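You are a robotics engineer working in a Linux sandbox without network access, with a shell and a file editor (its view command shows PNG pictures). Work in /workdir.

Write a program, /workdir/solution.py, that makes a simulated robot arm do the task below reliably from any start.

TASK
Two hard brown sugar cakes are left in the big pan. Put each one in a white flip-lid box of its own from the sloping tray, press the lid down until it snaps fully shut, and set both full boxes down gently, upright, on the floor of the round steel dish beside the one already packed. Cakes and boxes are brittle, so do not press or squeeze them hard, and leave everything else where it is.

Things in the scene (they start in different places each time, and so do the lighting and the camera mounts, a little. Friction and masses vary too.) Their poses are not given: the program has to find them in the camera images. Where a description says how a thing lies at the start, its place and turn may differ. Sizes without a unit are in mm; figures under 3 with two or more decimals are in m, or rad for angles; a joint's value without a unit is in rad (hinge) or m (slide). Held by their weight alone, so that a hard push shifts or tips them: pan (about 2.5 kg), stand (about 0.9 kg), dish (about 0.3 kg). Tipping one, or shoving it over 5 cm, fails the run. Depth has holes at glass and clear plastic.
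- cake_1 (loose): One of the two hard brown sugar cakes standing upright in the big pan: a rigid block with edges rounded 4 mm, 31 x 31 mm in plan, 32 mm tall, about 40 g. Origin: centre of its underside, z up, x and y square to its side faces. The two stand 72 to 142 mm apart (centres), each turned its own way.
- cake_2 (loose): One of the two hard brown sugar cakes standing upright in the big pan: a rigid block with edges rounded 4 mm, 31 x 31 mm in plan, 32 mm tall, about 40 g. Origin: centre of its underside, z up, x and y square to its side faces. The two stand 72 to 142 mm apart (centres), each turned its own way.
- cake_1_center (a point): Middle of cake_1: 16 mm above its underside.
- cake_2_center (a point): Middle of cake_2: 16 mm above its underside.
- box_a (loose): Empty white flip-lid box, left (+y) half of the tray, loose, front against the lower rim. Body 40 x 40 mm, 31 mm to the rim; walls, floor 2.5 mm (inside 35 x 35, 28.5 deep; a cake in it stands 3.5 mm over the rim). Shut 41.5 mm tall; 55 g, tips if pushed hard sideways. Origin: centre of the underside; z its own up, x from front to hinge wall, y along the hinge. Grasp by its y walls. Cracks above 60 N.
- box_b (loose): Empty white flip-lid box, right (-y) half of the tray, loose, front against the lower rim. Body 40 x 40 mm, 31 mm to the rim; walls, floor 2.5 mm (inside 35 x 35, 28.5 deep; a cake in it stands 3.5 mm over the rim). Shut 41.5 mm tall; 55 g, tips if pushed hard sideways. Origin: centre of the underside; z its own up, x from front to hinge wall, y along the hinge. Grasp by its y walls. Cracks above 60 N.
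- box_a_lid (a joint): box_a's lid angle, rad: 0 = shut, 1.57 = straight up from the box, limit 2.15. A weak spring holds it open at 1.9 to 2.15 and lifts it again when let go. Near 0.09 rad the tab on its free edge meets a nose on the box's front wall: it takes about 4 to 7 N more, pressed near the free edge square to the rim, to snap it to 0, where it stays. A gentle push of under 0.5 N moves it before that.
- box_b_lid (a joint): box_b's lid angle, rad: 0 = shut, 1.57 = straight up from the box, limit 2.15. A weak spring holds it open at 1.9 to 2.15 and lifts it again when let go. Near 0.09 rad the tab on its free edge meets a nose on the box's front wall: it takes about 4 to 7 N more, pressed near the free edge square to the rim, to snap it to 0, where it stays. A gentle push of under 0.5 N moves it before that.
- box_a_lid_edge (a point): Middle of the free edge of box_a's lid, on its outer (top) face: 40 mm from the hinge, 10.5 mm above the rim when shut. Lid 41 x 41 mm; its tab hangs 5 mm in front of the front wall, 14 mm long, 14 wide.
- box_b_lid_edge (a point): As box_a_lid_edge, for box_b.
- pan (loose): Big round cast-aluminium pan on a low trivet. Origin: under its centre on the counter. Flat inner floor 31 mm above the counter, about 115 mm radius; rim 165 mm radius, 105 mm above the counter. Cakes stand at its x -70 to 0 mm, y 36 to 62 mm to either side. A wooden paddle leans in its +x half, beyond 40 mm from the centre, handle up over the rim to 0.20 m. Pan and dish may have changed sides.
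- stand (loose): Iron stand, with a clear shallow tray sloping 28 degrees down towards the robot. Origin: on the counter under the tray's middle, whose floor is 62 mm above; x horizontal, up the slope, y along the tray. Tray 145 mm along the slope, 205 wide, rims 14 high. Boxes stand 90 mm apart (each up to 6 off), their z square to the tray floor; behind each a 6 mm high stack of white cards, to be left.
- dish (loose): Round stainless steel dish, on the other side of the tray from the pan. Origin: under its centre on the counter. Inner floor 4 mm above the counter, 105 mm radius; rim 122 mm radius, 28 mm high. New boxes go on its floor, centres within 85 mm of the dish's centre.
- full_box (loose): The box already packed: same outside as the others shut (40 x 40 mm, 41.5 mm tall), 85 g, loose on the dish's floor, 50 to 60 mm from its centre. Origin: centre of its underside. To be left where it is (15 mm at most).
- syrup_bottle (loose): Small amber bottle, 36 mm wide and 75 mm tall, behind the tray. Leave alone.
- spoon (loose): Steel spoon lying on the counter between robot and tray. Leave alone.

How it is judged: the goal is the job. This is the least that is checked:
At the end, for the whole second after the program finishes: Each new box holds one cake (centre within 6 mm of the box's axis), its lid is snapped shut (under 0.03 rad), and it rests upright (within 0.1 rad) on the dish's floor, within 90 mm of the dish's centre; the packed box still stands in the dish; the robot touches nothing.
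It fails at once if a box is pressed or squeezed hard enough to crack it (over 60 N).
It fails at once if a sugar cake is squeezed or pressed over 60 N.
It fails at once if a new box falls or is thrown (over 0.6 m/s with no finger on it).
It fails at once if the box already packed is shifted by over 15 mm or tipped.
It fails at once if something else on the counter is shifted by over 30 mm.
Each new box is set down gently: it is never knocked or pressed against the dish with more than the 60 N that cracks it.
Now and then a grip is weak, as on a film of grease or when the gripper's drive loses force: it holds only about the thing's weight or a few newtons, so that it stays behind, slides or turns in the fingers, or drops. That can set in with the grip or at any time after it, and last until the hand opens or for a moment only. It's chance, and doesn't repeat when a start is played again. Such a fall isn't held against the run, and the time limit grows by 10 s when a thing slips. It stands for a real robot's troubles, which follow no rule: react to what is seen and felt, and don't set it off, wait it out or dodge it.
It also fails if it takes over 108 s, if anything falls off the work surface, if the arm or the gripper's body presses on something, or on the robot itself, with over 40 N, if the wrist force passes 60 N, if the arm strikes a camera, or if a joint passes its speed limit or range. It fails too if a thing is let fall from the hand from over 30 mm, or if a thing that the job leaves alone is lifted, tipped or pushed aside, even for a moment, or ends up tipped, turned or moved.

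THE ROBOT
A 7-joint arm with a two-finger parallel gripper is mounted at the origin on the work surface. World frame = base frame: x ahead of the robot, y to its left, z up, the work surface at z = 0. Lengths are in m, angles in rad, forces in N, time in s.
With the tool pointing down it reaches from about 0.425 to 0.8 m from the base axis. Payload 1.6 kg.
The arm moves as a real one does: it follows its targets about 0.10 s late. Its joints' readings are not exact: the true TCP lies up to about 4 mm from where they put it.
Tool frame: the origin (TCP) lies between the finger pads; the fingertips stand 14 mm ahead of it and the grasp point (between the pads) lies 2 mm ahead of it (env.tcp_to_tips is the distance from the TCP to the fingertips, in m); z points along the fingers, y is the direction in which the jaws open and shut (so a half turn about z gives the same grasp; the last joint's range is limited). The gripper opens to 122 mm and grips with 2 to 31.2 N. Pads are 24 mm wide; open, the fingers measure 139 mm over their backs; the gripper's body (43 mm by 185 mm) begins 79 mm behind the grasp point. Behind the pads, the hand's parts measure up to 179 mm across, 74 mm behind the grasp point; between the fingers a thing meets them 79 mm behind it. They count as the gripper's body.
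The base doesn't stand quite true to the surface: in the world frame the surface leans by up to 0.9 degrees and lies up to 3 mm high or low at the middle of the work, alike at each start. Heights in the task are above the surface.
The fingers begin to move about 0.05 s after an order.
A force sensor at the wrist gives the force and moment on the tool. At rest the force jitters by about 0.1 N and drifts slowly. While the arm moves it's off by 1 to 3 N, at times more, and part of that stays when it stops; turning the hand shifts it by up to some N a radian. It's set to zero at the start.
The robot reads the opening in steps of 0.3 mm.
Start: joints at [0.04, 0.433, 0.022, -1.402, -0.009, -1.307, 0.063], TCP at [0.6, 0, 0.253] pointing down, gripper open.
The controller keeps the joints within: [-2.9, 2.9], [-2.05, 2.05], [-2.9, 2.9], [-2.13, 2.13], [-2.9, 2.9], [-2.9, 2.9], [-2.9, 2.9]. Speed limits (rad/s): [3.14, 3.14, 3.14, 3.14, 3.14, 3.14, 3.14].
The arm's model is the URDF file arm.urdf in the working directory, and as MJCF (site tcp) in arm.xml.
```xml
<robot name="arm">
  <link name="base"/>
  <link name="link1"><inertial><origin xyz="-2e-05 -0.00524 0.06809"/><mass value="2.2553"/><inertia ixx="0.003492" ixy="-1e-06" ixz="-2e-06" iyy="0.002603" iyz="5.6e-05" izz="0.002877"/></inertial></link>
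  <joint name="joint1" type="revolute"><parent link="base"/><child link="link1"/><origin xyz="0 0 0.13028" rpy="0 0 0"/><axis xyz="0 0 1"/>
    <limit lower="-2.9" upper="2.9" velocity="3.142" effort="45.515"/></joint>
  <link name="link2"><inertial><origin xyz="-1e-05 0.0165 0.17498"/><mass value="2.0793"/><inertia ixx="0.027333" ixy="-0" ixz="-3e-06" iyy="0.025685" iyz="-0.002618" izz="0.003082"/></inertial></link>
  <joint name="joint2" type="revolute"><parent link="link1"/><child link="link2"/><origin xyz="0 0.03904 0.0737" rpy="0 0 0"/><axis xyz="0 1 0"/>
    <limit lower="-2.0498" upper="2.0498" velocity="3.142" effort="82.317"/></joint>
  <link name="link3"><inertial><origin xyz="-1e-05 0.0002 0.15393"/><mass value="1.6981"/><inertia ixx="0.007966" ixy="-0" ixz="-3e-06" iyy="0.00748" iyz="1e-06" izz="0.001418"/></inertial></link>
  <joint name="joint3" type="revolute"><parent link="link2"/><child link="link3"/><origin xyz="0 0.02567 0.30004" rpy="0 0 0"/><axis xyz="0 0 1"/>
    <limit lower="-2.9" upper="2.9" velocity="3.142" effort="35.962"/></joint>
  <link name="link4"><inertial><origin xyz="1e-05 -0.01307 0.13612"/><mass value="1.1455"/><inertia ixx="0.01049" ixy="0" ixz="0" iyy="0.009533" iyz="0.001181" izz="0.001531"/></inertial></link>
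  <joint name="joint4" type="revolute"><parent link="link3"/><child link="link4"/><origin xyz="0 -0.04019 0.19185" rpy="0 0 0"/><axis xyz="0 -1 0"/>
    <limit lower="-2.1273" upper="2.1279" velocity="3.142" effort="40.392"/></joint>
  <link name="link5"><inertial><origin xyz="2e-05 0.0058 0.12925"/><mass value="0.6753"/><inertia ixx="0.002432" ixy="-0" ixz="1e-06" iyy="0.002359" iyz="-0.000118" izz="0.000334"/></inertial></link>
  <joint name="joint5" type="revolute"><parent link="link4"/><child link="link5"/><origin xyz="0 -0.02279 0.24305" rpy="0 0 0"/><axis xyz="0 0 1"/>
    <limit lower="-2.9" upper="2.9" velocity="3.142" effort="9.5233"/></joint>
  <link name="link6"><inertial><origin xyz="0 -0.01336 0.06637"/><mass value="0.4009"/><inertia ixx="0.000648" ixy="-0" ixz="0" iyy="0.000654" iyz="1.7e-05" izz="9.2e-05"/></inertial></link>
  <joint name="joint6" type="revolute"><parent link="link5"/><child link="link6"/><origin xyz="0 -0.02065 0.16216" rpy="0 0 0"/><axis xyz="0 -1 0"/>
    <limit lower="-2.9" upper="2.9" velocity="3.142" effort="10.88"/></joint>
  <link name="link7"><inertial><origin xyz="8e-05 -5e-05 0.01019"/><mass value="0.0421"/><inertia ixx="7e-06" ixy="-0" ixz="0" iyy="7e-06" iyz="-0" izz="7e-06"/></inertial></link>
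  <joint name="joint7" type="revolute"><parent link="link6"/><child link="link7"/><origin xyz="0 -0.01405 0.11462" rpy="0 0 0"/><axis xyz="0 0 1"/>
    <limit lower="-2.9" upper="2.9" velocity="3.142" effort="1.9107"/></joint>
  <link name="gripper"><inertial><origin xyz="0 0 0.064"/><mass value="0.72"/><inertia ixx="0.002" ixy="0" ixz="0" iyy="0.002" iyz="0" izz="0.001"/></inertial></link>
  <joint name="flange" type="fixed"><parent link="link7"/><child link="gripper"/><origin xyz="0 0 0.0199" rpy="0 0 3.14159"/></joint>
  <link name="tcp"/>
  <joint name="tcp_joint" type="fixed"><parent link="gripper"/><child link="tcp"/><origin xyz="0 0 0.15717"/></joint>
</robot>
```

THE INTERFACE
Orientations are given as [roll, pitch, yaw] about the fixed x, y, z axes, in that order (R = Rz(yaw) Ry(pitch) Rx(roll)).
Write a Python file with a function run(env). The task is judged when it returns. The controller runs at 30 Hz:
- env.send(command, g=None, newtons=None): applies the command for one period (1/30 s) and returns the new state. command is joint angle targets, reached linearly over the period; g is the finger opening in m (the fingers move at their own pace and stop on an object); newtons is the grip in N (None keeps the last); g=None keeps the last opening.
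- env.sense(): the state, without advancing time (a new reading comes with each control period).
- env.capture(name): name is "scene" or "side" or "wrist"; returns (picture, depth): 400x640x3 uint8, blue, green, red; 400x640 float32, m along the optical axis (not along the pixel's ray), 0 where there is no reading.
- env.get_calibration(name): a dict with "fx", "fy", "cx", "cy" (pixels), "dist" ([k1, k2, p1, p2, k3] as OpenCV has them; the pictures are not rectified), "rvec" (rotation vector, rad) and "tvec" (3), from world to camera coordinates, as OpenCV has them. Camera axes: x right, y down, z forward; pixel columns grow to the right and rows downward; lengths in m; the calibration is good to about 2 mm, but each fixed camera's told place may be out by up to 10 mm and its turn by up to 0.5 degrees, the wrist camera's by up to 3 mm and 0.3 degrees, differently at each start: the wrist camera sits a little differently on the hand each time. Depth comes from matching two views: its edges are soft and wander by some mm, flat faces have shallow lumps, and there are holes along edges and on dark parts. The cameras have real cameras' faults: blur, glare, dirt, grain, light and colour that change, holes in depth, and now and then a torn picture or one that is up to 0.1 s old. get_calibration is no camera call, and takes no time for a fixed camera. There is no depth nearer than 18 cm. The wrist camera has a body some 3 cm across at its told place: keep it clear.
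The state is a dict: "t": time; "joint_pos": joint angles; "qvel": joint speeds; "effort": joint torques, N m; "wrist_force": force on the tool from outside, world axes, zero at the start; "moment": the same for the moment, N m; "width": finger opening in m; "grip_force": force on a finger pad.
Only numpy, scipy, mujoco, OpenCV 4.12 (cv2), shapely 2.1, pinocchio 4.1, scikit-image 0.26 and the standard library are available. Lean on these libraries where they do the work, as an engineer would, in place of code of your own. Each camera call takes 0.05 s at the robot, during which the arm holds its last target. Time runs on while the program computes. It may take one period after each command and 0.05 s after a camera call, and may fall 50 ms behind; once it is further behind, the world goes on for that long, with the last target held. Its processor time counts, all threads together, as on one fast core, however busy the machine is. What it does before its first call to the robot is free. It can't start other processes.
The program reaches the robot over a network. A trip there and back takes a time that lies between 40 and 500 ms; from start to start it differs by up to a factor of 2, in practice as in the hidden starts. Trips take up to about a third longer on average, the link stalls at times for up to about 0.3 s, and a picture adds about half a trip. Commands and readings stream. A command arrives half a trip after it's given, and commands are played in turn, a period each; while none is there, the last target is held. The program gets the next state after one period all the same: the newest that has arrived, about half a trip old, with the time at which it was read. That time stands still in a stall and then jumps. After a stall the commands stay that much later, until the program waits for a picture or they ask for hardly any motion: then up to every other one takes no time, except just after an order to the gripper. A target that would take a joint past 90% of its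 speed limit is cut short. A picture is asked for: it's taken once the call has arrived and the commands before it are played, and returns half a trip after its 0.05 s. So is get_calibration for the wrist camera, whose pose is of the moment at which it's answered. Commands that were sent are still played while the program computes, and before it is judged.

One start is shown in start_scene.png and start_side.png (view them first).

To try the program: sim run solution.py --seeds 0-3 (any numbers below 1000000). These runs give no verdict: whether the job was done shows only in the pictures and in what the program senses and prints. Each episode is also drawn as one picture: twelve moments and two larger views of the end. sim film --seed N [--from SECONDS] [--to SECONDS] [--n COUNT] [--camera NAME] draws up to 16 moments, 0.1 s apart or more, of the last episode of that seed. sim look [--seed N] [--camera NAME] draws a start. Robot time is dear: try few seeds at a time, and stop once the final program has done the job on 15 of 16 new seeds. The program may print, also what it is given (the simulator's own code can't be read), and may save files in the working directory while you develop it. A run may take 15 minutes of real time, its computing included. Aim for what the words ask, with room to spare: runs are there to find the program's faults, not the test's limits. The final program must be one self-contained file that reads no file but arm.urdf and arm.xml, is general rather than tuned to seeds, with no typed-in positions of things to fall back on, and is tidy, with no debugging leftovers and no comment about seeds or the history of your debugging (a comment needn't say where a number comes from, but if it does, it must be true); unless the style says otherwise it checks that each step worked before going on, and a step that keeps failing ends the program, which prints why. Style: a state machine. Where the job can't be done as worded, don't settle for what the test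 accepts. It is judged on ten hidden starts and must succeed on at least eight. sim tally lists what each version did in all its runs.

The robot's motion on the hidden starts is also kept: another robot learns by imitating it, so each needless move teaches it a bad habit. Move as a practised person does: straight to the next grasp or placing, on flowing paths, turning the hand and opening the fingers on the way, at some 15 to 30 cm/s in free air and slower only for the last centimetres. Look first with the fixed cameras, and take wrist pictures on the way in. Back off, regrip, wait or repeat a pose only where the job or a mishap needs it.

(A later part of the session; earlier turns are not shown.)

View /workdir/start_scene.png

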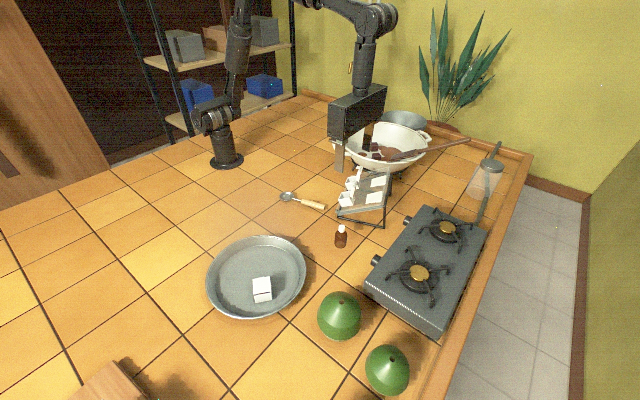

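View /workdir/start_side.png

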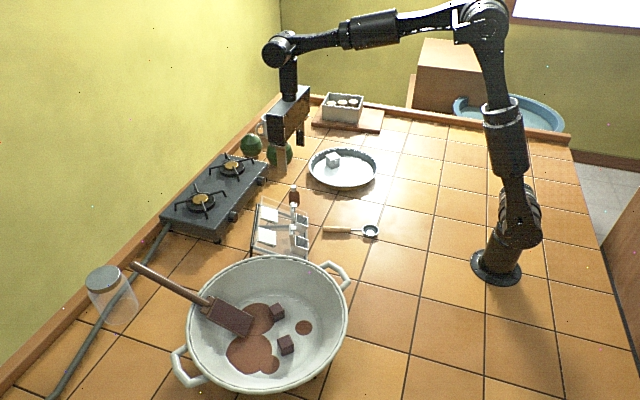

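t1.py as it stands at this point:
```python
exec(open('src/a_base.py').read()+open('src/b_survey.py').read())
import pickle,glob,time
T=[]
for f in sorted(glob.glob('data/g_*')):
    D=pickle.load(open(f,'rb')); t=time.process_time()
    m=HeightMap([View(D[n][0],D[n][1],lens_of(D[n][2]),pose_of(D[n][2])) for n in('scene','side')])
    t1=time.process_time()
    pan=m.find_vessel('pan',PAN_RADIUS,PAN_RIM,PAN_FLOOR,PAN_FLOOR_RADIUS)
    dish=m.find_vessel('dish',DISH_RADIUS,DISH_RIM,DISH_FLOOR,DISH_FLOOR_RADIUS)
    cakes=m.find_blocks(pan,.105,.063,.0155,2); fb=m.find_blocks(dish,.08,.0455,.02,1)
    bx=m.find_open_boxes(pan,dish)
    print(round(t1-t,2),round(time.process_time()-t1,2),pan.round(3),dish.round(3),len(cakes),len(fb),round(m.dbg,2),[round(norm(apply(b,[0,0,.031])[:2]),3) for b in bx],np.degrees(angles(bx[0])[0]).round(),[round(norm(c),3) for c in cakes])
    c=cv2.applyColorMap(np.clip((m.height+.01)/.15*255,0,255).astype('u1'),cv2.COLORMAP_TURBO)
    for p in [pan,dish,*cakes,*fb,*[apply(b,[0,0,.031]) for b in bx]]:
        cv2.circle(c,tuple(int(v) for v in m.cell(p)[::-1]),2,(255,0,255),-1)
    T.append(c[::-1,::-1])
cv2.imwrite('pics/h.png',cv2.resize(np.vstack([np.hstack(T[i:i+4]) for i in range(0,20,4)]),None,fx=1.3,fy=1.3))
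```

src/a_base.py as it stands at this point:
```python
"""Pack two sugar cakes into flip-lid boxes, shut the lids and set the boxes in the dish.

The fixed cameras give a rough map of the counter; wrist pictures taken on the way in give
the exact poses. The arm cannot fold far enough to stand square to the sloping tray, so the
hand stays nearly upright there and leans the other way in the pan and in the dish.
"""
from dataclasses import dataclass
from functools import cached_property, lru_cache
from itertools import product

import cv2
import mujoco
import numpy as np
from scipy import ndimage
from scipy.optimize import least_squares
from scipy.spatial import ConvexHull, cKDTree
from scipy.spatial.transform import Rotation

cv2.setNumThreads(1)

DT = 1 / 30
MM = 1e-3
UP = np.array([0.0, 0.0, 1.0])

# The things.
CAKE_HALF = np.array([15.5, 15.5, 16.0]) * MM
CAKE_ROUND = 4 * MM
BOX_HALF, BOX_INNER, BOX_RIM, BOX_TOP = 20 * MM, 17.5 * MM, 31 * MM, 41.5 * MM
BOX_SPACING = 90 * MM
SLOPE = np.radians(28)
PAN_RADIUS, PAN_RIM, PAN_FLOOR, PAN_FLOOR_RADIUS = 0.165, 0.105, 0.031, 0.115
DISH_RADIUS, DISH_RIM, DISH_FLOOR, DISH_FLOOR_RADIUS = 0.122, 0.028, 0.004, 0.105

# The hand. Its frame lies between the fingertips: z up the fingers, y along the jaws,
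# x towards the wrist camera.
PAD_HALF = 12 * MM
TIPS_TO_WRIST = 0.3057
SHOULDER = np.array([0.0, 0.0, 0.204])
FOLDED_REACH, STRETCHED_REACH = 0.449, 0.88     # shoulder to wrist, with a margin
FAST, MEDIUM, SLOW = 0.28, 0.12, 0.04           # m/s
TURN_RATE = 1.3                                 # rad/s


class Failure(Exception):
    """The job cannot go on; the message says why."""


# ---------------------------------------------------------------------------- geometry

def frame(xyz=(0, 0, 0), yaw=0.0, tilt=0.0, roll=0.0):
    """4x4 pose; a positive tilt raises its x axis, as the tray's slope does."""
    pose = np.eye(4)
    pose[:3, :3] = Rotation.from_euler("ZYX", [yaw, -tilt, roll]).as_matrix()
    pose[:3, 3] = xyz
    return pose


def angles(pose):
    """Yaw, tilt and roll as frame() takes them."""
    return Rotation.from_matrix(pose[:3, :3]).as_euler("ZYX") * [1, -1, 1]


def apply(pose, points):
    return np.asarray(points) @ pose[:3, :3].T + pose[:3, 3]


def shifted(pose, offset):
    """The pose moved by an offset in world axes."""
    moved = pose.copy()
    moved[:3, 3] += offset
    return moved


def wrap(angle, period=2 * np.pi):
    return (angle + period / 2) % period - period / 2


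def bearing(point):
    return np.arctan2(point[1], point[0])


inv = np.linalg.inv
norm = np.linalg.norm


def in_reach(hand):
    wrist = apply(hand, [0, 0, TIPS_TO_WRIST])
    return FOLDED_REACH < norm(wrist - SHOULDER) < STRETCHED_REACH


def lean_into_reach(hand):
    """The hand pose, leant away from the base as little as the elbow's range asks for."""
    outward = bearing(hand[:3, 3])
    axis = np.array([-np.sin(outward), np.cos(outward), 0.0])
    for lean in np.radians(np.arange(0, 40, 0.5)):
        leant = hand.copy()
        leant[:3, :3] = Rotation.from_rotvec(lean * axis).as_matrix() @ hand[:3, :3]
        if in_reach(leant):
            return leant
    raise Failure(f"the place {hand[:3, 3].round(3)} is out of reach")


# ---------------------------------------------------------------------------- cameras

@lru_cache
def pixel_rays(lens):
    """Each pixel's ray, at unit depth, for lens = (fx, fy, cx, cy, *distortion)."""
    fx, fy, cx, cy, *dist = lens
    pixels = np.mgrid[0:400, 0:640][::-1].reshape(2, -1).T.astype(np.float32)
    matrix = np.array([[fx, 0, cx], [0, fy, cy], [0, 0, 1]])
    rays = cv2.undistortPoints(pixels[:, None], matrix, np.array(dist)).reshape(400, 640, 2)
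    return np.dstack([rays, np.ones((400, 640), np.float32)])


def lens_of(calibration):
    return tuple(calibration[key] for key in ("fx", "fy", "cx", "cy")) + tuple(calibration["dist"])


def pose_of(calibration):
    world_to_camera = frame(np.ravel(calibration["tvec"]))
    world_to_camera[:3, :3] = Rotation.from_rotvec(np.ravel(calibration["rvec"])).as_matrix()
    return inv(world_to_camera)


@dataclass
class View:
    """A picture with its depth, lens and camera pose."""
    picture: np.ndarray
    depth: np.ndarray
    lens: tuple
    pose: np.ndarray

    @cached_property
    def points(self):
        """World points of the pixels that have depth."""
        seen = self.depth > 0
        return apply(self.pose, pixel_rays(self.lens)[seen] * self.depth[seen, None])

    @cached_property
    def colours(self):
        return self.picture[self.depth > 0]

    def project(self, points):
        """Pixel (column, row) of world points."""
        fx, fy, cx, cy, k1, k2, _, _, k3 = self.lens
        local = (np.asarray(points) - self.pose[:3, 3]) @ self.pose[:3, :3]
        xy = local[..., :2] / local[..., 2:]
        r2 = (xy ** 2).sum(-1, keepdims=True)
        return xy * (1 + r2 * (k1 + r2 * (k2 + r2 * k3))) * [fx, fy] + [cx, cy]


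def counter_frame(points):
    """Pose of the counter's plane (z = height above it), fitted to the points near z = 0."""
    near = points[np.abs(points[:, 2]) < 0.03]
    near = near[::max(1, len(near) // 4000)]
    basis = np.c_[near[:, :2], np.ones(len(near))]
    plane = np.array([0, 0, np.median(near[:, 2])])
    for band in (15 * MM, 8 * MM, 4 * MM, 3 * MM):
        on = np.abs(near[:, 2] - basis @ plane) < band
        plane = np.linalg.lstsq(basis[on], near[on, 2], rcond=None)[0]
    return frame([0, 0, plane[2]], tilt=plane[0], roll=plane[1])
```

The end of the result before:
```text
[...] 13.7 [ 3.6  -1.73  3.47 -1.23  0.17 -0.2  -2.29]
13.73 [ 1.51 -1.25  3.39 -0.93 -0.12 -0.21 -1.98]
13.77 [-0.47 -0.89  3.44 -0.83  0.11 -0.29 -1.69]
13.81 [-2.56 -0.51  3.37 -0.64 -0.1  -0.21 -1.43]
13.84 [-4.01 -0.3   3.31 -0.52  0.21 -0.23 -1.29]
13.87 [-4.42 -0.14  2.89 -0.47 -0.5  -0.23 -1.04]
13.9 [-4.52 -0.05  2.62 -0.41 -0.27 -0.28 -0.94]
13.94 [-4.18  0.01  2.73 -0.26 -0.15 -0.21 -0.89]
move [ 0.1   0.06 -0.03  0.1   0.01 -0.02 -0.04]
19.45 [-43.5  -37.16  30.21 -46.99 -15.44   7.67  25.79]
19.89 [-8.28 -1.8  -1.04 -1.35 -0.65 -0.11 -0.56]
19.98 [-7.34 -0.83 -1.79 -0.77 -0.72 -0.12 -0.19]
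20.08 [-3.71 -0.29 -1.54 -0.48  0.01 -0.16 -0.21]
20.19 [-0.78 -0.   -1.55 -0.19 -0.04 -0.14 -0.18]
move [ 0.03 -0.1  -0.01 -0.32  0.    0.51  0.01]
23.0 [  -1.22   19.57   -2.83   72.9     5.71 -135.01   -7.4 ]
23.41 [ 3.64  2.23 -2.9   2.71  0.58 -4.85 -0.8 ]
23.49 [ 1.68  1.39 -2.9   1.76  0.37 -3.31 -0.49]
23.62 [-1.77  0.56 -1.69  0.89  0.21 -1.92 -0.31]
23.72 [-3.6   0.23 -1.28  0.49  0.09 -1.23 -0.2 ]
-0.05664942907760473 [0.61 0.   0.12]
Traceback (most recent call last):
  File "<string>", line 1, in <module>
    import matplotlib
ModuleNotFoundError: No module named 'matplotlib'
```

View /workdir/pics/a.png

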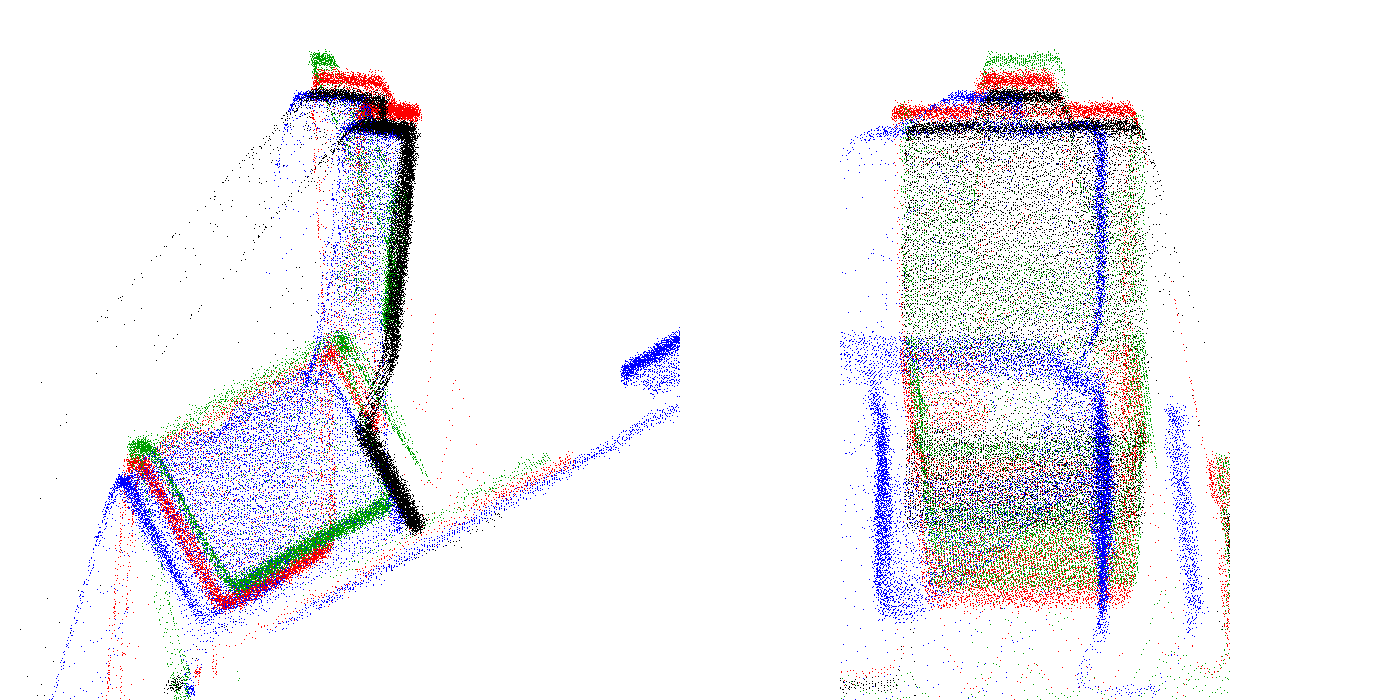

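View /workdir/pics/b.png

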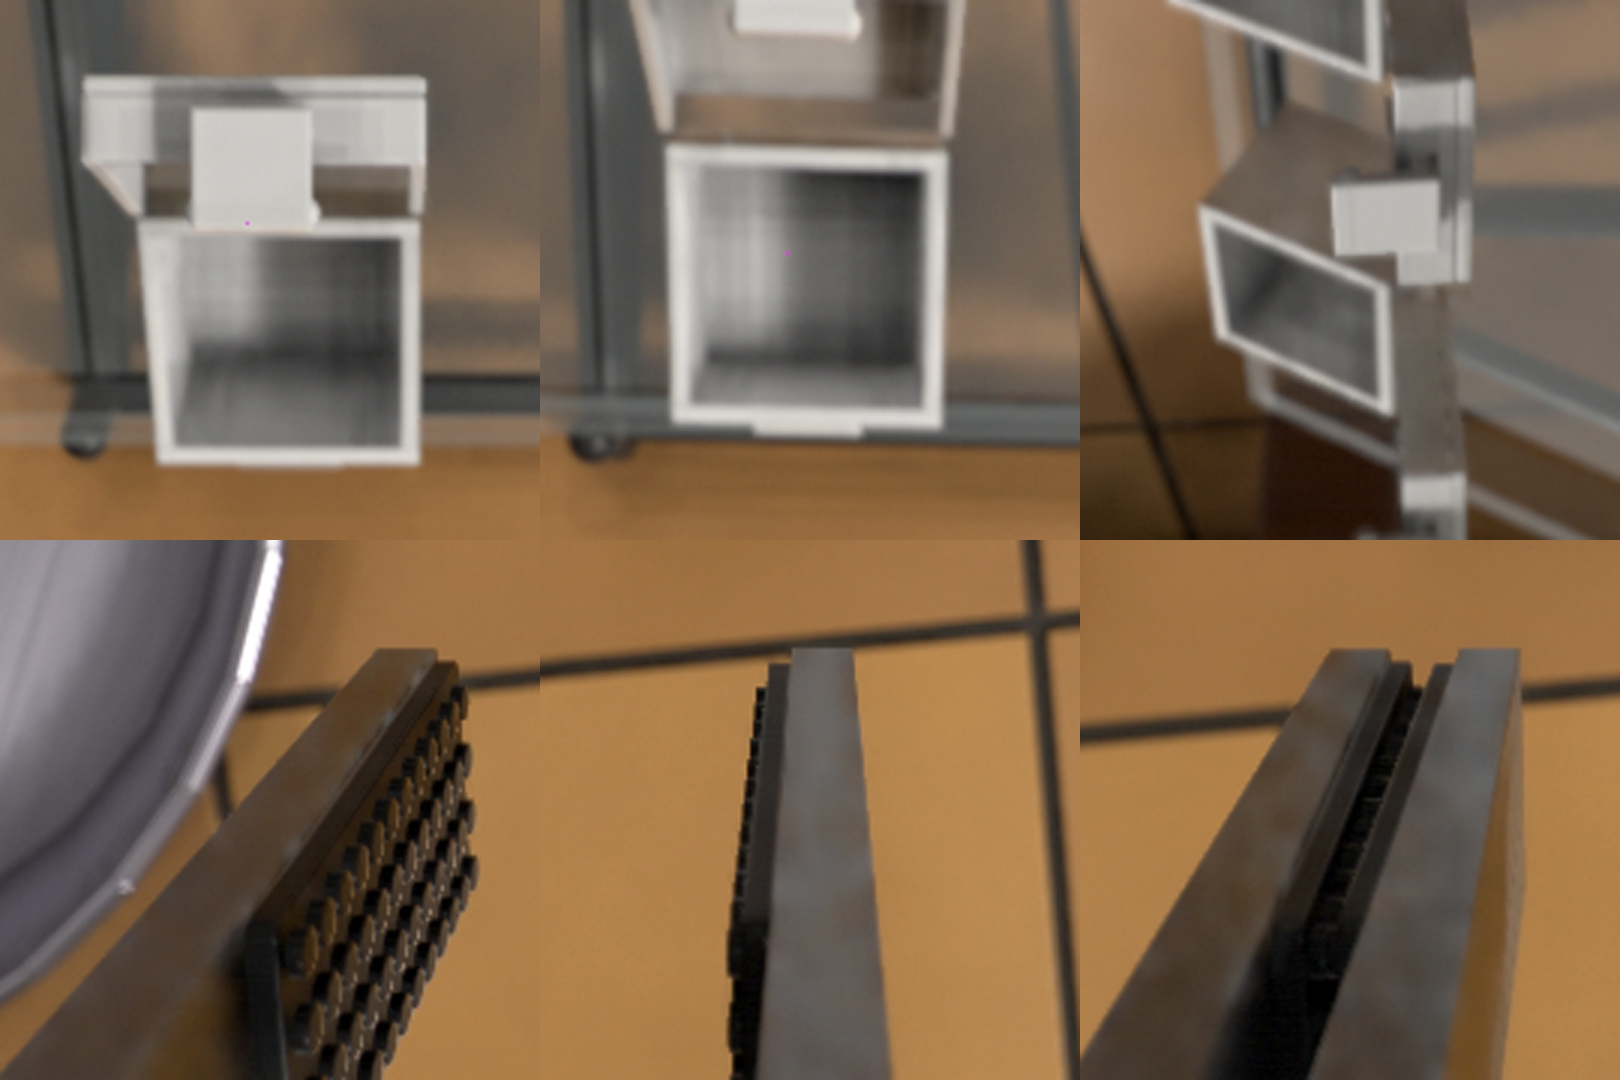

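```bash
cd /workdir; cat > src/d_fit.py <<'E'


# ---------------------------------------------------------------------------- exact poses
# A model has edges(eye): points on its visible edges with the directions along and out of
# them, and distance(points): the signed distance to its surface. Both are in its own frame.

def edge_samples(segments, spacing=1.5 * MM):
    """Rows of (point, along, outward) on segments given as (start, end, outward)."""
    rows = []
    for start, end, outward in np.array(segments, float):
        length = norm(end - start)
        points = np.linspace(start, end, max(2, int(length / spacing)))
        rows.append(np.stack(np.broadcast_arrays(points, (end - start) / length, outward), 1))
    return np.vstack(rows)


def cuboid_distance(points, low, high):
    outside = np.maximum(np.subtract(low, points), points - high)
    return norm(np.maximum(outside, 0), axis=-1) + np.minimum(outside.max(-1), 0)


class Block:
    """A cuboid with rounded edges, its origin in the middle."""

    def __init__(self, half, rounding):
        self.half, self.rounding = np.array(half), rounding
        self.core = self.half - rounding
        self.corners = np.array(list(product((-1, 1), repeat=3))) * self.core

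    def distance(self, points):
        return cuboid_distance(points, -self.core, self.core) - self.rounding

    def edges(self, eye):
        segments = []
        for start, end in combinations(self.corners, 2):
            if np.count_nonzero(start - end) == 1:
                outward = np.cross(start - eye, end - eye)
                outward *= np.sign(outward @ start) / norm(outward)
                if ((self.corners - start) @ outward).max() < 1e-9:
                    offset, trim = self.rounding * outward, 0.06 * (end - start)
                    segments.append((start + offset + trim, end + offset - trim, outward))
        return edge_samples(segments)

    @staticmethod
    def contrast(step):
        return norm(step, axis=-1)


class OpenBox:
    """An open box, its origin under its floor: the bright rim, the walls and the raised lid."""
    HINGE = np.array([BOX_HALF, 0, BOX_RIM])
    TO_LID = inv(frame(HINGE, tilt=-2.1))

    def distance(self, points):
        body = cuboid_distance(points, [-BOX_HALF, -BOX_HALF, 0], [BOX_HALF, BOX_HALF, BOX_RIM])
        hollow = cuboid_distance(points, [-BOX_INNER, -BOX_INNER, BOX_HALF - BOX_INNER],
                                 [BOX_INNER, BOX_INNER, 1])
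        return np.maximum(body, -hollow)

    def edges(self, eye):
        segments = []
        for r, out in ((BOX_HALF, 1), (BOX_INNER, -1)):
            for side in (1, -1):
                segments.append(([-0.016, side * r, BOX_RIM], [0.012, side * r, BOX_RIM], [0, side * out, 0]))
                segments.append(([-r, side * 0.016, BOX_RIM], [-r, side * (0.005 + 0.004 * out), BOX_RIM], [-out, 0, 0]))
        return edge_samples(segments, 1 * MM)

    @staticmethod
    def contrast(step):
        return np.maximum(-1.7 * step[..., 0], 0)


class Fingers:
    """The outline of the two fingers as the wrist camera sees it, in the hand frame."""
    HALF_WIDTH, THICKNESS, PAD = 13 * MM, 8.5 * MM, 3 * MM

    def __init__(self, opening):
        self.inner, self.outer = opening / 2, opening / 2 + self.THICKNESS

    def edges(self, eye):
        segments = []
        for side in (1, -1):
            corner = np.array([self.HALF_WIDTH, side * self.outer, 0])
            segments.append((corner + 0.001 * UP, corner + 0.025 * UP, [0, side, 0]))
            segments.append((corner - [0, side * 0.0005, 0], corner - [0, side * 0.005, 0], -UP))
        return edge_samples(segments, 0.6 * MM)

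    def hide(self, eye, points):
        """Which of the points lie behind a finger, or close beside one, seen from the eye."""
        sight = points[:, None] + np.linspace(-0.25, 0.4, 40)[:, None] * (eye - points)[:, None]
        sight[..., 1] = np.abs(sight[..., 1])
        low, high = [-self.HALF_WIDTH, self.inner, 0], [self.HALF_WIDTH, self.outer, 0.1]
        return cuboid_distance(sight, low, high).min(1) < 1.2 * MM

    contrast = staticmethod(Block.contrast)


CAKE = Block(CAKE_HALF, CAKE_ROUND)
SHUT_BOX = Block([BOX_HALF + 0.3 * MM, BOX_HALF + 0.3 * MM, BOX_TOP / 2], 0.0)
OPEN_BOX = OpenBox()


def edges_in_view(view, model, pose, hidden=None):
    """A model's edge points in its own frame, their pixels and outward normals in the picture."""
    points, along, outward = model.edges(apply(inv(pose), view.pose[:3, 3])).transpose(1, 0, 2)
    pixels, ahead, beside = view.project(apply(pose, [points, points + MM * along, points + MM * outward]))
    normals = (ahead - pixels) @ [[0, 1], [-1, 0]]
    normals *= (np.sign(((beside - pixels) * normals).sum(1)) / norm(normals, axis=1))[:, None]
    keep = ((pixels > 3) & (pixels < [636, 396])).all(1)
    if hidden:
        keep &= ~hidden(view.pose[:3, 3], apply(pose, points))
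    return points[keep], pixels[keep], normals[keep]


def edge_strength(view, model, pixels, normals):
    """0 to 1: how clear an edge with the given normal is at each of a 2D array of pixels."""
    at = pixels.astype(np.float32)
    step = sum(cv2.remap(slope, at, None, cv2.INTER_LINEAR) * normals[..., [axis]]
               for axis, slope in enumerate(view.slopes))
    contrast = model.contrast(step)
    return contrast / (contrast + 8)


def slide_onto_edges(view, model, pose, reach, hidden=None):
    """The pose slid across the line of sight, by up to `reach` pixels, to where its edges are clearest."""
    _, pixels, normals = edges_in_view(view, model, pose, hidden)
    if not len(pixels):
        return pose, 0.0
    shifts = np.mgrid[-reach:reach + 1:1.5, -reach:reach + 1:1.5].reshape(2, -1).T
    scores = edge_strength(view, model, pixels[::2] + shifts[:, None], normals[::2]).mean(1)
    depth = apply(inv(view.pose), pose[:3, 3])[2]
    return shifted(pose, view.pose[:3, :2] @ shifts[scores.argmax()] * depth / view.lens[0]), scores.max()


def fit_pose(view, model, place, spread, cloud=None, reaches=(4, 2.5), hidden=None):
    """Fit pose = place(*parameters) to the picture's edges and to depth points.

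    `spread` says how far each parameter is expected to lie from zero. Returns the pose and
    the share of the model's edges that the picture confirms.
    """
    parameters, support = np.zeros(len(spread)), 0.0
    for reach in reaches:
        points, pixels, normals = edges_in_view(view, model, place(*parameters * spread), hidden)
        if len(points) < 10:
            return place(*parameters * spread), 0.0
        steps = np.arange(-reach, reach + 0.1, 0.25)
        strength = edge_strength(view, model, pixels + steps[:, None, None] * normals, normals)
        peak = strength.argmax(0)
        weight = strength.max(0) * (peak > 0) * (peak < len(steps) - 1)
        found = pixels + steps[peak, None] * normals

        def misses(pose):
            return ((view.project(apply(pose, points)) - found) * normals).sum(1)

        def residuals(trial):
            pose = place(*trial * spread)
            parts = [trial, misses(pose) * weight / 0.4]
            if cloud is not None:
                parts.append(0.5 * np.tanh(model.distance(apply(inv(pose), cloud)) / (2 * MM)))
            return np.concatenate(parts)

        parameters = least_squares(residuals, parameters, loss="soft_l1", max_nfev=12, ftol=1e-3).x
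        support = np.mean((np.abs(misses(place(*parameters * spread))) < 1.5) & (weight > 0.2))
    return place(*parameters * spread), support


def about(pose):
    """Poses near the given one: shifted, and turned about the vertical."""
    return lambda x, y, z, turn: frame(pose[:3, 3] + [x, y, z], turn) @ shifted(pose, -pose[:3, 3])


LOOSE = np.array([0.01, 0.01, 0.01, 0.2])


def thinned(points, count):
    return points[np.linspace(0, len(points) - 1, min(count, len(points))).astype(int)]


def surface_points(view, model, pose, margin):
    near = view.points[np.abs(view.points - pose[:3, 3]).max(1) < 0.05]
    return near[np.abs(model.distance(apply(inv(pose), near))) < margin]


def fit_depth(model, pose, cloud):
    place = about(pose)
    fit = least_squares(lambda trial: np.r_[trial, model.distance(apply(inv(place(*trial * LOOSE)), cloud)) / MM],
                        np.zeros(4), loss="cauchy", max_nfev=15, ftol=1e-3)
    return place(*fit.x * LOOSE)


def locate_block(view, block, guess):
    """Pose of a block that lies flat on the plane of the guess, near it; None if there is none."""
    local = apply(inv(guess), view.points)
    local = local[(norm(local[:, :2], axis=1) < 0.055) & (np.abs(local[:, 2] - block.half[2]) < 0.008)]
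    cells = np.round(local[:, :2] / MM).astype(int) + 56
    counts = np.zeros((113, 113))
    np.add.at(counts, tuple(cells.T), 1)
    labels, count = ndimage.label(ndimage.binary_opening(ndimage.binary_closing(counts > 0), np.ones((5, 5))))
    tops = []
    for label in range(1, count + 1):
        centre, sides, turn = cv2.minAreaRect(np.argwhere(labels == label).astype(np.float32))
        if np.abs(np.array(sides) * MM - 2 * block.half[0]).max() < 0.009:
            height = np.median(local[labels[tuple(cells.T)] == label, 2]) - block.half[2]
            tops.append(frame([*(np.array(centre) - 56) * MM, height], np.radians(turn)))
    if not tops:
        return None
    pose = guess @ min(tops, key=lambda top: norm(top[:2, 3]))
    cloud = thinned(surface_points(view, block, pose, 3 * MM), 400)
    pose, support = fit_pose(view, block, about(pose), LOOSE, cloud, (6, 3, 2))
    view.dbg = support
    return pose if support > 0.3 else None


def locate_open_box(view, guess):
    """Pose of the open box near the guess; None if there is none."""
    rim = apply(guess, [0, 0, BOX_RIM])
    upright = frame(rim, angles(guess)[0])
    local = apply(inv(upright), view.points)
    crest = local[cuboid_distance(local, [-0.015, -0.04, 0.040], [0.05, 0.04, 0.066]) < 0]
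    if len(crest) < 300:
        return None
    pose = shifted(guess, upright[:3, :3] @ (np.median(crest, axis=0) - LID_CREST))
    trials = [slide_onto_edges(view, OPEN_BOX, about(pose)(0, 0, 0, turn), 21)
              for turn in np.radians(np.arange(-10, 11, 2.5))]
    pose = max(trials, key=lambda trial: trial[1])[0]
    cloud = thinned(surface_points(view, OPEN_BOX, pose, 4 * MM), 500)
    pose, support = fit_pose(view, OPEN_BOX, about(pose), LOOSE, cloud, (3, 2))
    view.dbg = support, apply(inv(frame(apply(pose, [0, 0, BOX_RIM]), angles(pose)[0])) @ upright, np.median(crest, axis=0))*1e3
    return pose if support > 0.4 else None


LID_CREST = np.array([0.023, 0, 0.052])


def calibrate_camera(view, camera, opening):
    """The wrist camera's pose in the hand, corrected by where it sees the fingers; None if unclear."""
    own, fingers = replace(view, pose=camera), Fingers(opening)
    trials = [slide_onto_edges(own, fingers, frame(rise * UP), 15) for rise in np.arange(-3, 4) * MM]
    start = max(trials, key=lambda trial: trial[1])[0]
    pose, support = fit_pose(own, fingers, lambda *offset: shifted(start, offset), np.full(3, 3 * MM), reaches=(3, 2))
    view.dbg = support
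    return inv(pose) @ camera if support > 0.6 and norm(pose[:3, 3]) < 6 * MM else None
E
python - <<'E'
import re
s=open('src/a_base.py').read()
s=s.replace("import dataclass","import dataclass, replace").replace("import product","import combinations, product")
s=s.replace('''    def project(self''','''    @cached_property
    def slopes(self):
        """Change of colour per pixel, along the rows and down the columns."""
        smooth = cv2.GaussianBlur(self.picture.astype(np.float32), (0, 0), 0.7)
        return [cv2.Sobel(smooth, -1, dx, 1 - dx, scale=1 / 8) for dx in (1, 0)]

    def project(self''')
s=s.replace('''    pose = np.eye(4)
    pose[:3, :3] = Rotation.from_euler("ZYX", [yaw, -tilt, roll]).as_matrix()''','''    pose = np.eye(4)
    pose[:3, :3] = rpy.rpyToMatrix(float(roll), -float(tilt), float(yaw))''').replace('''Rotation.from_matrix(pose[:3, :3]).as_euler("ZYX") * [1, -1, 1]''','rpy.matrixToRpy(pose[:3, :3].copy())[::-1] * [1, -1, 1]').replace("from scipy import nd","from pinocchio import rpy\nfrom scipy import nd")
open('src/a_base.py','w').write(s)
E
cat >> u.py <<'E'
def overlay(v,items,size=150,z=3,centre=None):
    px=[edges_in_view(v,m,p)[1] for m,p in items]
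    c=(px[0].mean(0) if centre is None else np.array(centre)); x0=int(np.clip(c[0]-size/2,0,640-size)); y0=int(np.clip(c[1]-size/2,0,400-size))
    im=cv2.resize(v.picture[y0:y0+size,x0:x0+size],None,fx=z,fy=z,interpolation=cv2.INTER_CUBIC)
    for P,col in zip(px,[(0,255,0),(255,0,0),(0,0,255)]):
        for p in P: cv2.circle(im,tuple(((p-[x0,y0]+.5)*z).astype(int).tolist()),1,col,-1)
    return im
def ps(p): return 'None' if p is None else f'{p[:3,3]*1e3} {np.degrees(angles(p))}'
E
cat > t4.py <<'E'
exec(open('u.py').read())
D=load('x5');W=D['W'];ims=[]
for k in (0,1,2,3,7):
    v=W[k];t=time.process_time();c=calibrate_camera(v,D['cam'],v.st['width']);print(k,v.st['width'],None if c is None else (c-D['cam'])[:3,3]*1e3,v.dbg,time.process_time()-t)
cam=c
ims.append(overlay(replace(v,pose=cam),[(Fingers(v.st['width']),np.eye(4))],centre=(100,300)))
ims.append(overlay(replace(v,pose=cam),[(Fingers(v.st['width']),np.eye(4))],centre=(390,300)))
m=HeightMap(D['V'][:2]);pan=m.find_vessel('pan',PAN_RADIUS,PAN_RIM,PAN_FLOOR,PAN_FLOOR_RADIUS);dish=m.find_vessel('dish',DISH_RADIUS,DISH_RIM,DISH_FLOOR,DISH_FLOOR_RADIUS)
cakes=m.find_blocks(pan,.105,.063,.0155,2); fb=m.find_blocks(dish,.08,.0455,.02,1);bx=m.find_open_boxes(pan,dish)
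for v in W: v.pose=v.hand@cam
lean=frame([0,0,0],*m.lean)
def L(p): q=lean@p; q[:3,3]=p[:3,3]; return q
for b in bx:
  print(ps(b))
  for k in (0,1,2,3):
    t=time.process_time();p=locate_open_box(W[k],L(b));print(k,ps(p),W[k].dbg,time.process_time()-t)
    if p is not None:
        print('  edges only',ps(fit_pose(W[k],OPEN_BOX,about(p),LOOSE*3)[0]),' depth only',ps(fit_depth(OPEN_BOX,p,thinned(surface_points(W[k],OPEN_BOX,p,.003),2000))))
        if k in(1,2): ims.append(overlay(W[k],[(OPEN_BOX,p)]))
for ks,B,g in (((6,7,8),CAKE,[*cakes[0],.047]),((6,8),CAKE,[*cakes[1],.047]),((9,10,11),SHUT_BOX,[*fb[0],.025])):
  for k in ks:
    t=time.process_time();p=locate_block(W[k],B,L(frame(g)));print(k,ps(p),W[k].dbg,time.process_time()-t)
    if p is not None and k!=8: ims.append(overlay(W[k],[(B,p)]))
for v in W[:6]: c=counter_frame(v.points); print(apply(c,[.55,0,0])*1e3,np.degrees(angles(c)))
tile(ims,4,'a.png')
Lg=D['log'];t=np.array([l[3]['t'] for l in Lg]);M=np.array([l[3]['joint_pos'] for l in Lg]);V=np.array([l[3]['qvel'] for l in Lg]);Q=np.array([l[0] for l in Lg]);E=np.array([l[3]['effort'] for l in Lg])
s=slice(230,480)
plot([(f'v{j}',t[s],np.c_[V[s,j],np.gradient(Q[:,j])[s]*30]) for j in range(4)]+[('e',t[s],E[s][:,[0,2]]),('F',t[s],[l[3]['wrist_force'] for l in Lg[s]])],'b.png')
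E
python t4.py
```

View /workdir/pics/a.png

View /workdir/pics/b.png

```text
0 0.031061000000000002 [-1.21 -0.12 -0.82] 0.9680851063829787 0.025720109999999963
1 0.031061000000000002 [-0.52 -0.39  1.16] 0.9574468085106383 0.014001329000000062
2 0.000349 [-1.17 -0.03 -0.91] 0.8936170212765957 0.013701368999999852
3 0.060028000000000005 [-0.33 -0.51  1.65] 0.9148936170212766 0.014161169000000084
7 0.060028000000000005 [-1.36 -0.   -1.38] 1.0 0.014208669000000063
[605.18  53.23  38.63] [-6. 28.  0.]
0 [604.09  47.58  35.86] [-6.33 28.55  0.08] (np.float64(0.922077922077922), array([23.82, -0.28, 50.23])) 0.3264366189999999
  edges only [604.07  47.6   35.27] [-6.35 28.55  0.08]  depth only [603.97  47.93  36.5 ] [-6.67 28.55  0.08]
1 [604.47  50.13  37.27] [-6.44 28.55  0.08] (np.float64(0.961038961038961), array([24.18, -0.12, 50.16])) 0.3189747239999998
  edges only [604.45  50.22  36.22] [-6.46 28.55  0.08]  depth only [604.3   50.2   37.88] [-7.01 28.55  0.08]
2 [606.33  51.01  39.94] [-6.17 28.55  0.08] (np.float64(0.9155844155844156), array([15.13, -1.07, 53.48])) 0.34831023100000014
  edges only [606.68  51.    38.68] [-6.21 28.55  0.08]  depth only [606.1   51.38  40.55] [-6.11 28.55  0.08]
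3 [603.82  51.86  37.54] [-6.07 28.55  0.08] (np.float64(1.0), array([25.04,  0.1 , 49.55])) 0.2698298029999999
  edges only [603.78  51.85  37.41] [-6.08 28.55  0.08]  depth only [603.68  52.09  37.9 ] [-5.19 28.55  0.08]
[595.77 -36.27  38.63] [-6. 28.  0.]
0 [593.92 -41.84  35.34] [-6.49 28.55  0.08] (np.float64(1.0), array([23.99,  0.67, 50.44])) 0.25771924899999954
  edges only [593.89 -41.96  34.92] [-6.56 28.55  0.08]  depth only [593.8 -41.9  35.8] [-7.49 28.55  0.08]
1 [594.85 -39.3   36.56] [-6.38 28.55  0.08] (np.float64(1.0), array([23.95,  0.67, 50.5 ])) 0.24221248500000048
  edges only [594.82 -39.41  36.14] [-6.37 28.55  0.08]  depth only [594.67 -39.34  37.17] [-7.43 28.55  0.08]
2 [596.83 -38.45  38.8 ] [-6.24 28.55  0.08] (np.float64(1.0), array([18.48,  0.31, 50.78])) 0.27180908299999995
  edges only [596.95 -38.69  38.22] [-6.4  28.55  0.08]  depth only [596.55 -38.29  39.54] [-5.95 28.55  0.08]
3 [595.07 -38.    37.06] [-7.3  28.55  0.08] (np.float64(0.551948051948052), array([24.28,  2.09, 49.84])) 0.206954552
  edges only [594.01 -38.49  34.52] [-6.04 28.55  0.08]  depth only [594.29 -37.41  37.91] [-6.39 28.55  0.08]
6 [ 485.04 -382.43   31.15] [85.17  0.02 -0.55] 0.8625 0.17900906199999955
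7 [ 475.9  -387.87   33.57] [84.02  0.06 -0.55] 0.8625 0.1948482389999997
8 [ 478.75 -390.44   41.92] [83.28  0.07 -0.55] 0.6625 0.19480299000000034
6 [ 535.9  -286.99   40.89] [75.03  0.17 -0.53] 0.6875 0.17304811599999947
8 [ 529.26 -293.67   43.04] [73.85  0.19 -0.52] 0.625 0.14333509899999974
9 [639.82 237.99  18.26] [69.59  0.21 -0.51] 0.9785714285714285 0.21979525199999994
10 [636.37 239.65  22.95] [70.34  0.21 -0.52] 0.8928571428571429 0.2396356879999999
11 [642.45 242.11  23.67] [70.53  0.19 -0.52] 0.8857142857142857 0.2541399750000002
[549.9    0.    -2.85] [0.   1.09 0.72]
[549.91   0.    -1.47] [0.   1.03 0.8 ]
[549.78  -0.     0.39] [0.   1.64 0.72]
[549.93  -0.    -1.59] [0.   0.9  0.64]
[549.94   0.    -3.32] [ 0.    0.83 -0.1 ]
[549.88  -0.    -2.69] [0.   1.18 0.36]
```

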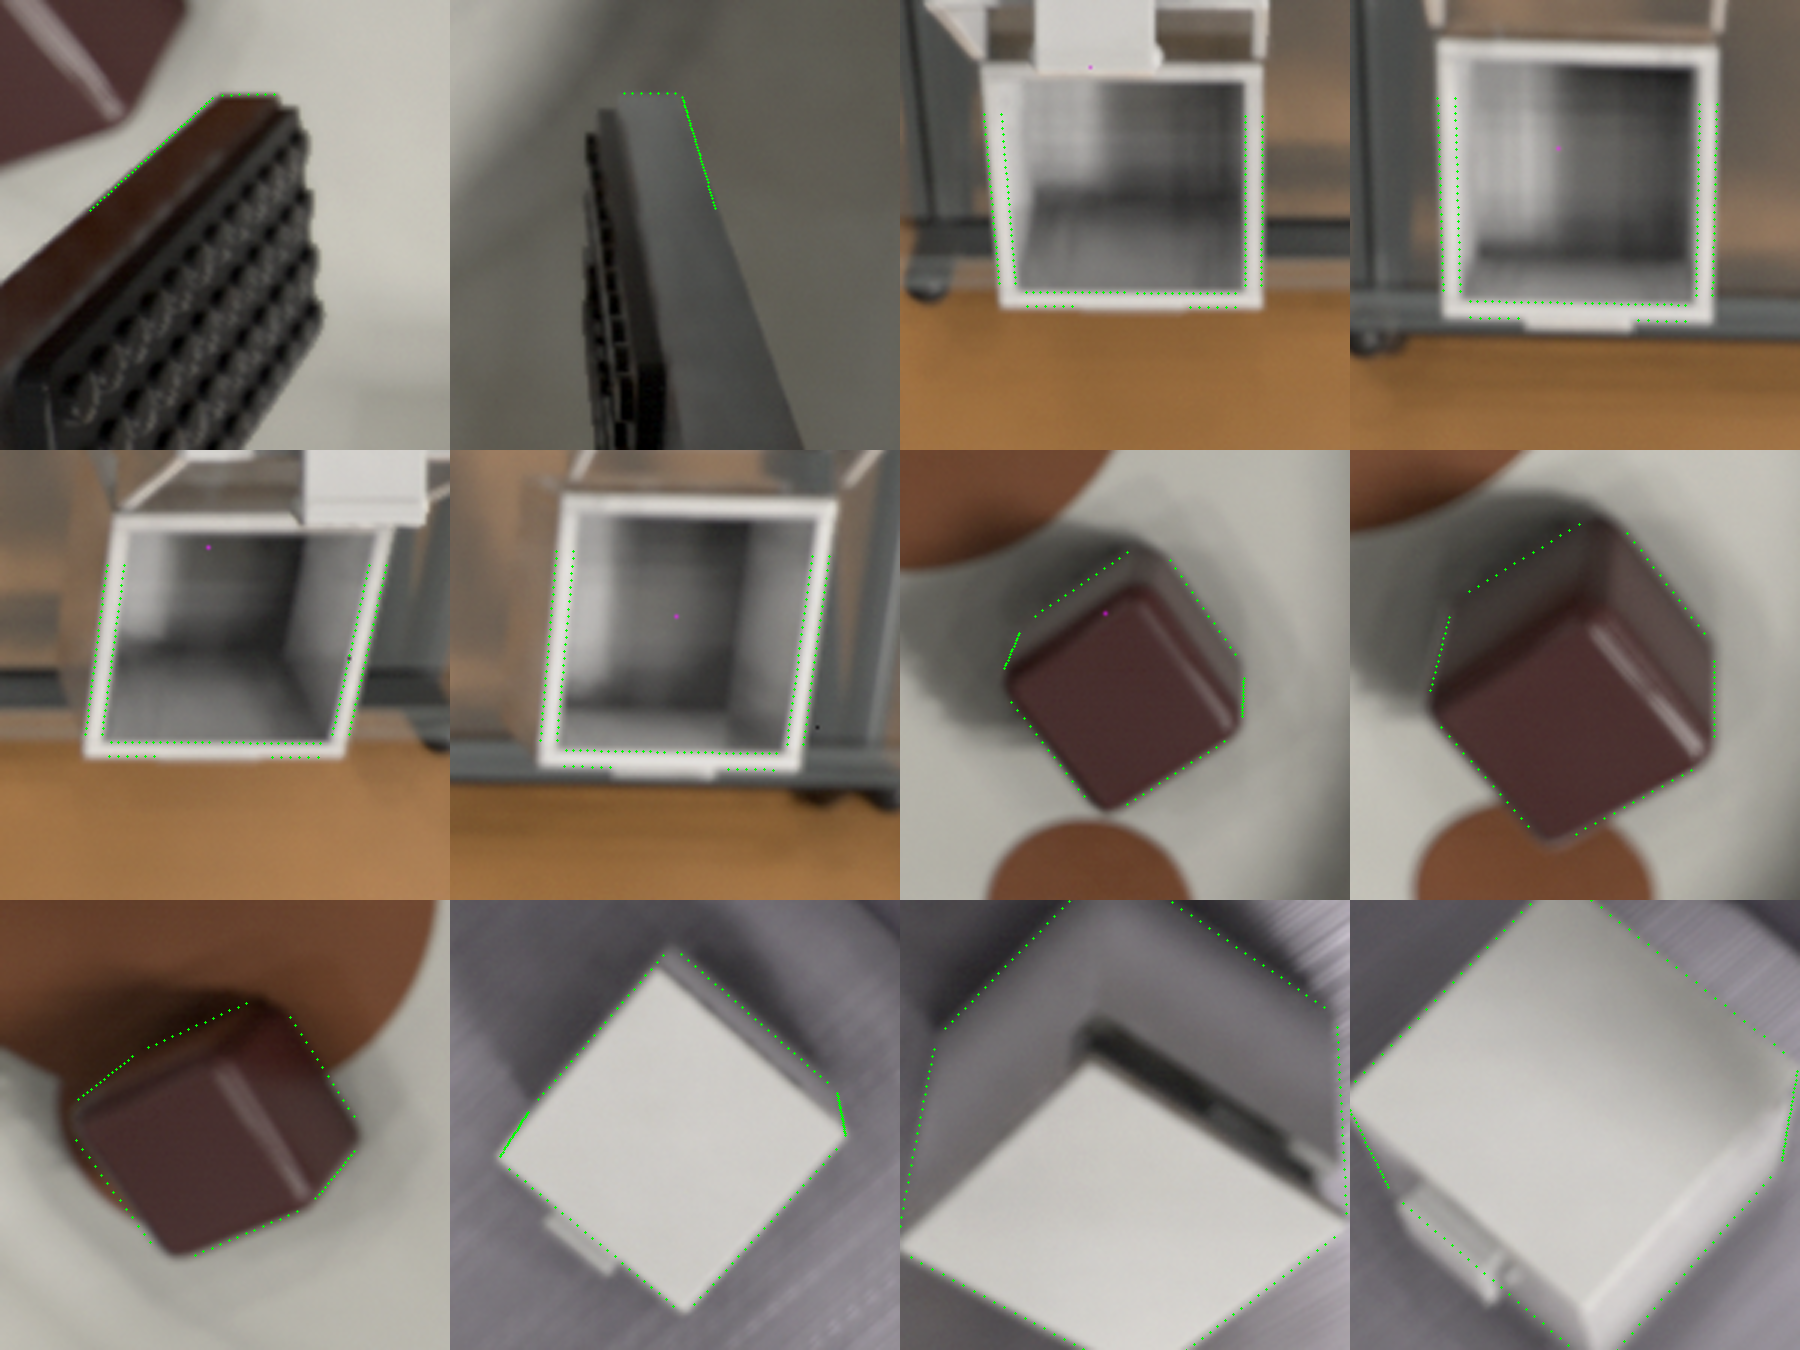

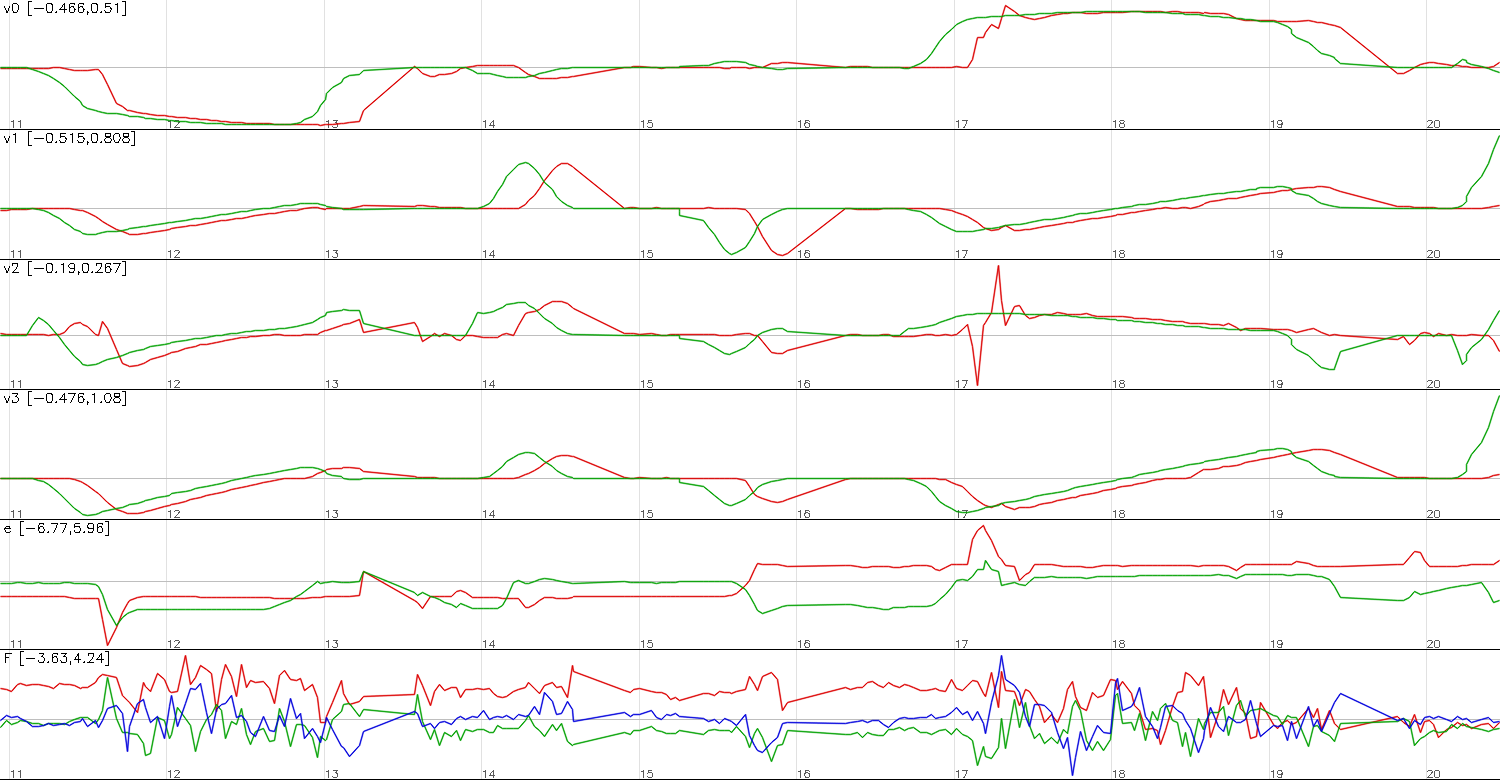

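```bash
cd /workdir; cat > t5.py <<'E'
exec(open('u.py').read())
D=load('x5');W=D['W'];cam=D['cam']
class F2:
    def __init__(s,w,p): s.w=w;s.p=p
    def edges(s,eye):
        hw,th,tap,pad,tapx=s.p;rows=[]
        for side in(1,-1):
            for z in np.linspace(.001,.025,30):
                rows.append([[hw+tapx*z,side*(s.w/2+th+tap*z),z],[tapx,side*tap,1],[0,side,0]])
                rows.append([[hw+tapx*z,side*(s.w/2+pad),z],[tapx,0,1],[0,-side,0]])
            for y in np.linspace(.004,.008,10): rows.append([[hw,side*(s.w/2+y),0],[0,1,0],[0,0,-1]])
        return np.array(rows)
    contrast=staticmethod(Block.contrast)
def P(x): return [.013,x[3]*MM,x[4]/100,x[5]*MM,x[6]/100]
x=np.array([-1,0,0,8.5,3,3,0.])
for reach in (4,3,2,2):
    obs=[]
    for v in W:
        o=replace(v,pose=shifted(cam,x[:3]*MM));m=F2(v.st['width'],P(x));allp=m.edges(0)[:,0];px=o.project(allp);keep=((px>3)&(px<[636,396])).all(1)
        pts,px,n=edges_in_view(o,m,np.eye(4));st=np.arange(-reach,reach+.1,.1);S=edge_strength(o,m,px+st[:,None,None]*n,n)
        obs.append((v,keep,px+st[S.argmax(0),None]*n,n,S.max(0)))
    def res(x): return np.concatenate([((replace(v,pose=shifted(cam,x[:3]*MM)).project(F2(v.st['width'],P(x)).edges(0)[k,0])-f)*n).sum(1)*w for v,k,f,n,w in obs])
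    x=least_squares(res,x,loss='cauchy',f_scale=.2).x;print(x,np.median(abs(res(x))))
R=[]
for f in sorted(glob.glob('data/g_*')):
    G=pickle.load(open(f,'rb'));o=View(*G['wrist'][:2],W[0].lens,cam);m=F2(.1218,P(x))
    s=max([slide_onto_edges(o,m,frame(r*UP),15) for r in np.arange(-3,4)*MM],key=lambda t:t[1])[0]
    p,su=fit_pose(o,m,lambda *a:shifted(s,a),np.full(3,.003),reaches=(3,2));R.append(-p[:3,3]*1e3);print(R[-1],round(su,2),o.project(apply(p,[.013,-.066,0])))
print(np.mean(R,0),np.std(R,0),o.project([.013,-.066,0]))
E
python t5.py
```

```text
[-0.04 -0.4   2.25  8.43  1.48  2.79  1.84] 0.2751668991896442
[ 0.06 -0.47  2.53  8.63  3.57  2.67 -0.87] 0.2748325426439189
[ 0.15 -0.46  2.79  8.68  3.5   2.7  -0.59] 0.296040904240069
[ 0.1  -0.47  2.64  8.63  4.    2.7  -1.07] 0.2875119969471483
[ 0.32 -2.42 -4.25] 0.96 [490.12 265.82]
[ 2.85 -1.94 -2.67] 0.94 [489.74 272.8 ]
[ 3.22 -3.32  0.34] 0.97 [481.55 269.94]
[4.69 0.43 2.68] 0.99 [493.01 271.93]
[-0.98 -3.03 -2.87] 0.96 [486.71 259.21]
[-0.61 -1.05  0.79] 0.94 [490.62 255.78]
[ 9.41  0.21 15.33] 0.39 [479.78 271.26]
[-0.9  -4.27 -7.49] 0.97 [486.37 265.83]
[ 1.83 -0.65 -1.82] 0.91 [494.12 267.96]
[ 3.69 -1.74  2.26] 0.74 [485.59 268.99]
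[ 3.95  3.59 -0.67] 0.54 [508.54 273.97]
[ 3.46 -1.21 -0.57] 0.94 [490.31 272.04]
[ 1.69 -1.03  0.75] 0.97 [490.18 264.  ]
[ 1.78 -0.03 -1.17] 0.94 [495.85 266.9 ]
[3.22 0.31 0.2 ] 0.52 [495.39 270.14]
[ 3.53  4.01 -0.32] 0.64 [509.86 271.99]
[ 3.57 -1.9  -0.98] 0.94 [488.09 272.98]
[ 0.16 -1.96 -1.76] 0.91 [489.46 261.85]
[ 1.41 -3.85 -2.86] 0.97 [482.93 267.87]
[ 4.15 -0.59 -0.31] 0.99 [492.25 274.11]
[ 2.52 -1.02 -0.27] [2.34 2.08 4.21] [495.23 258.97]
```

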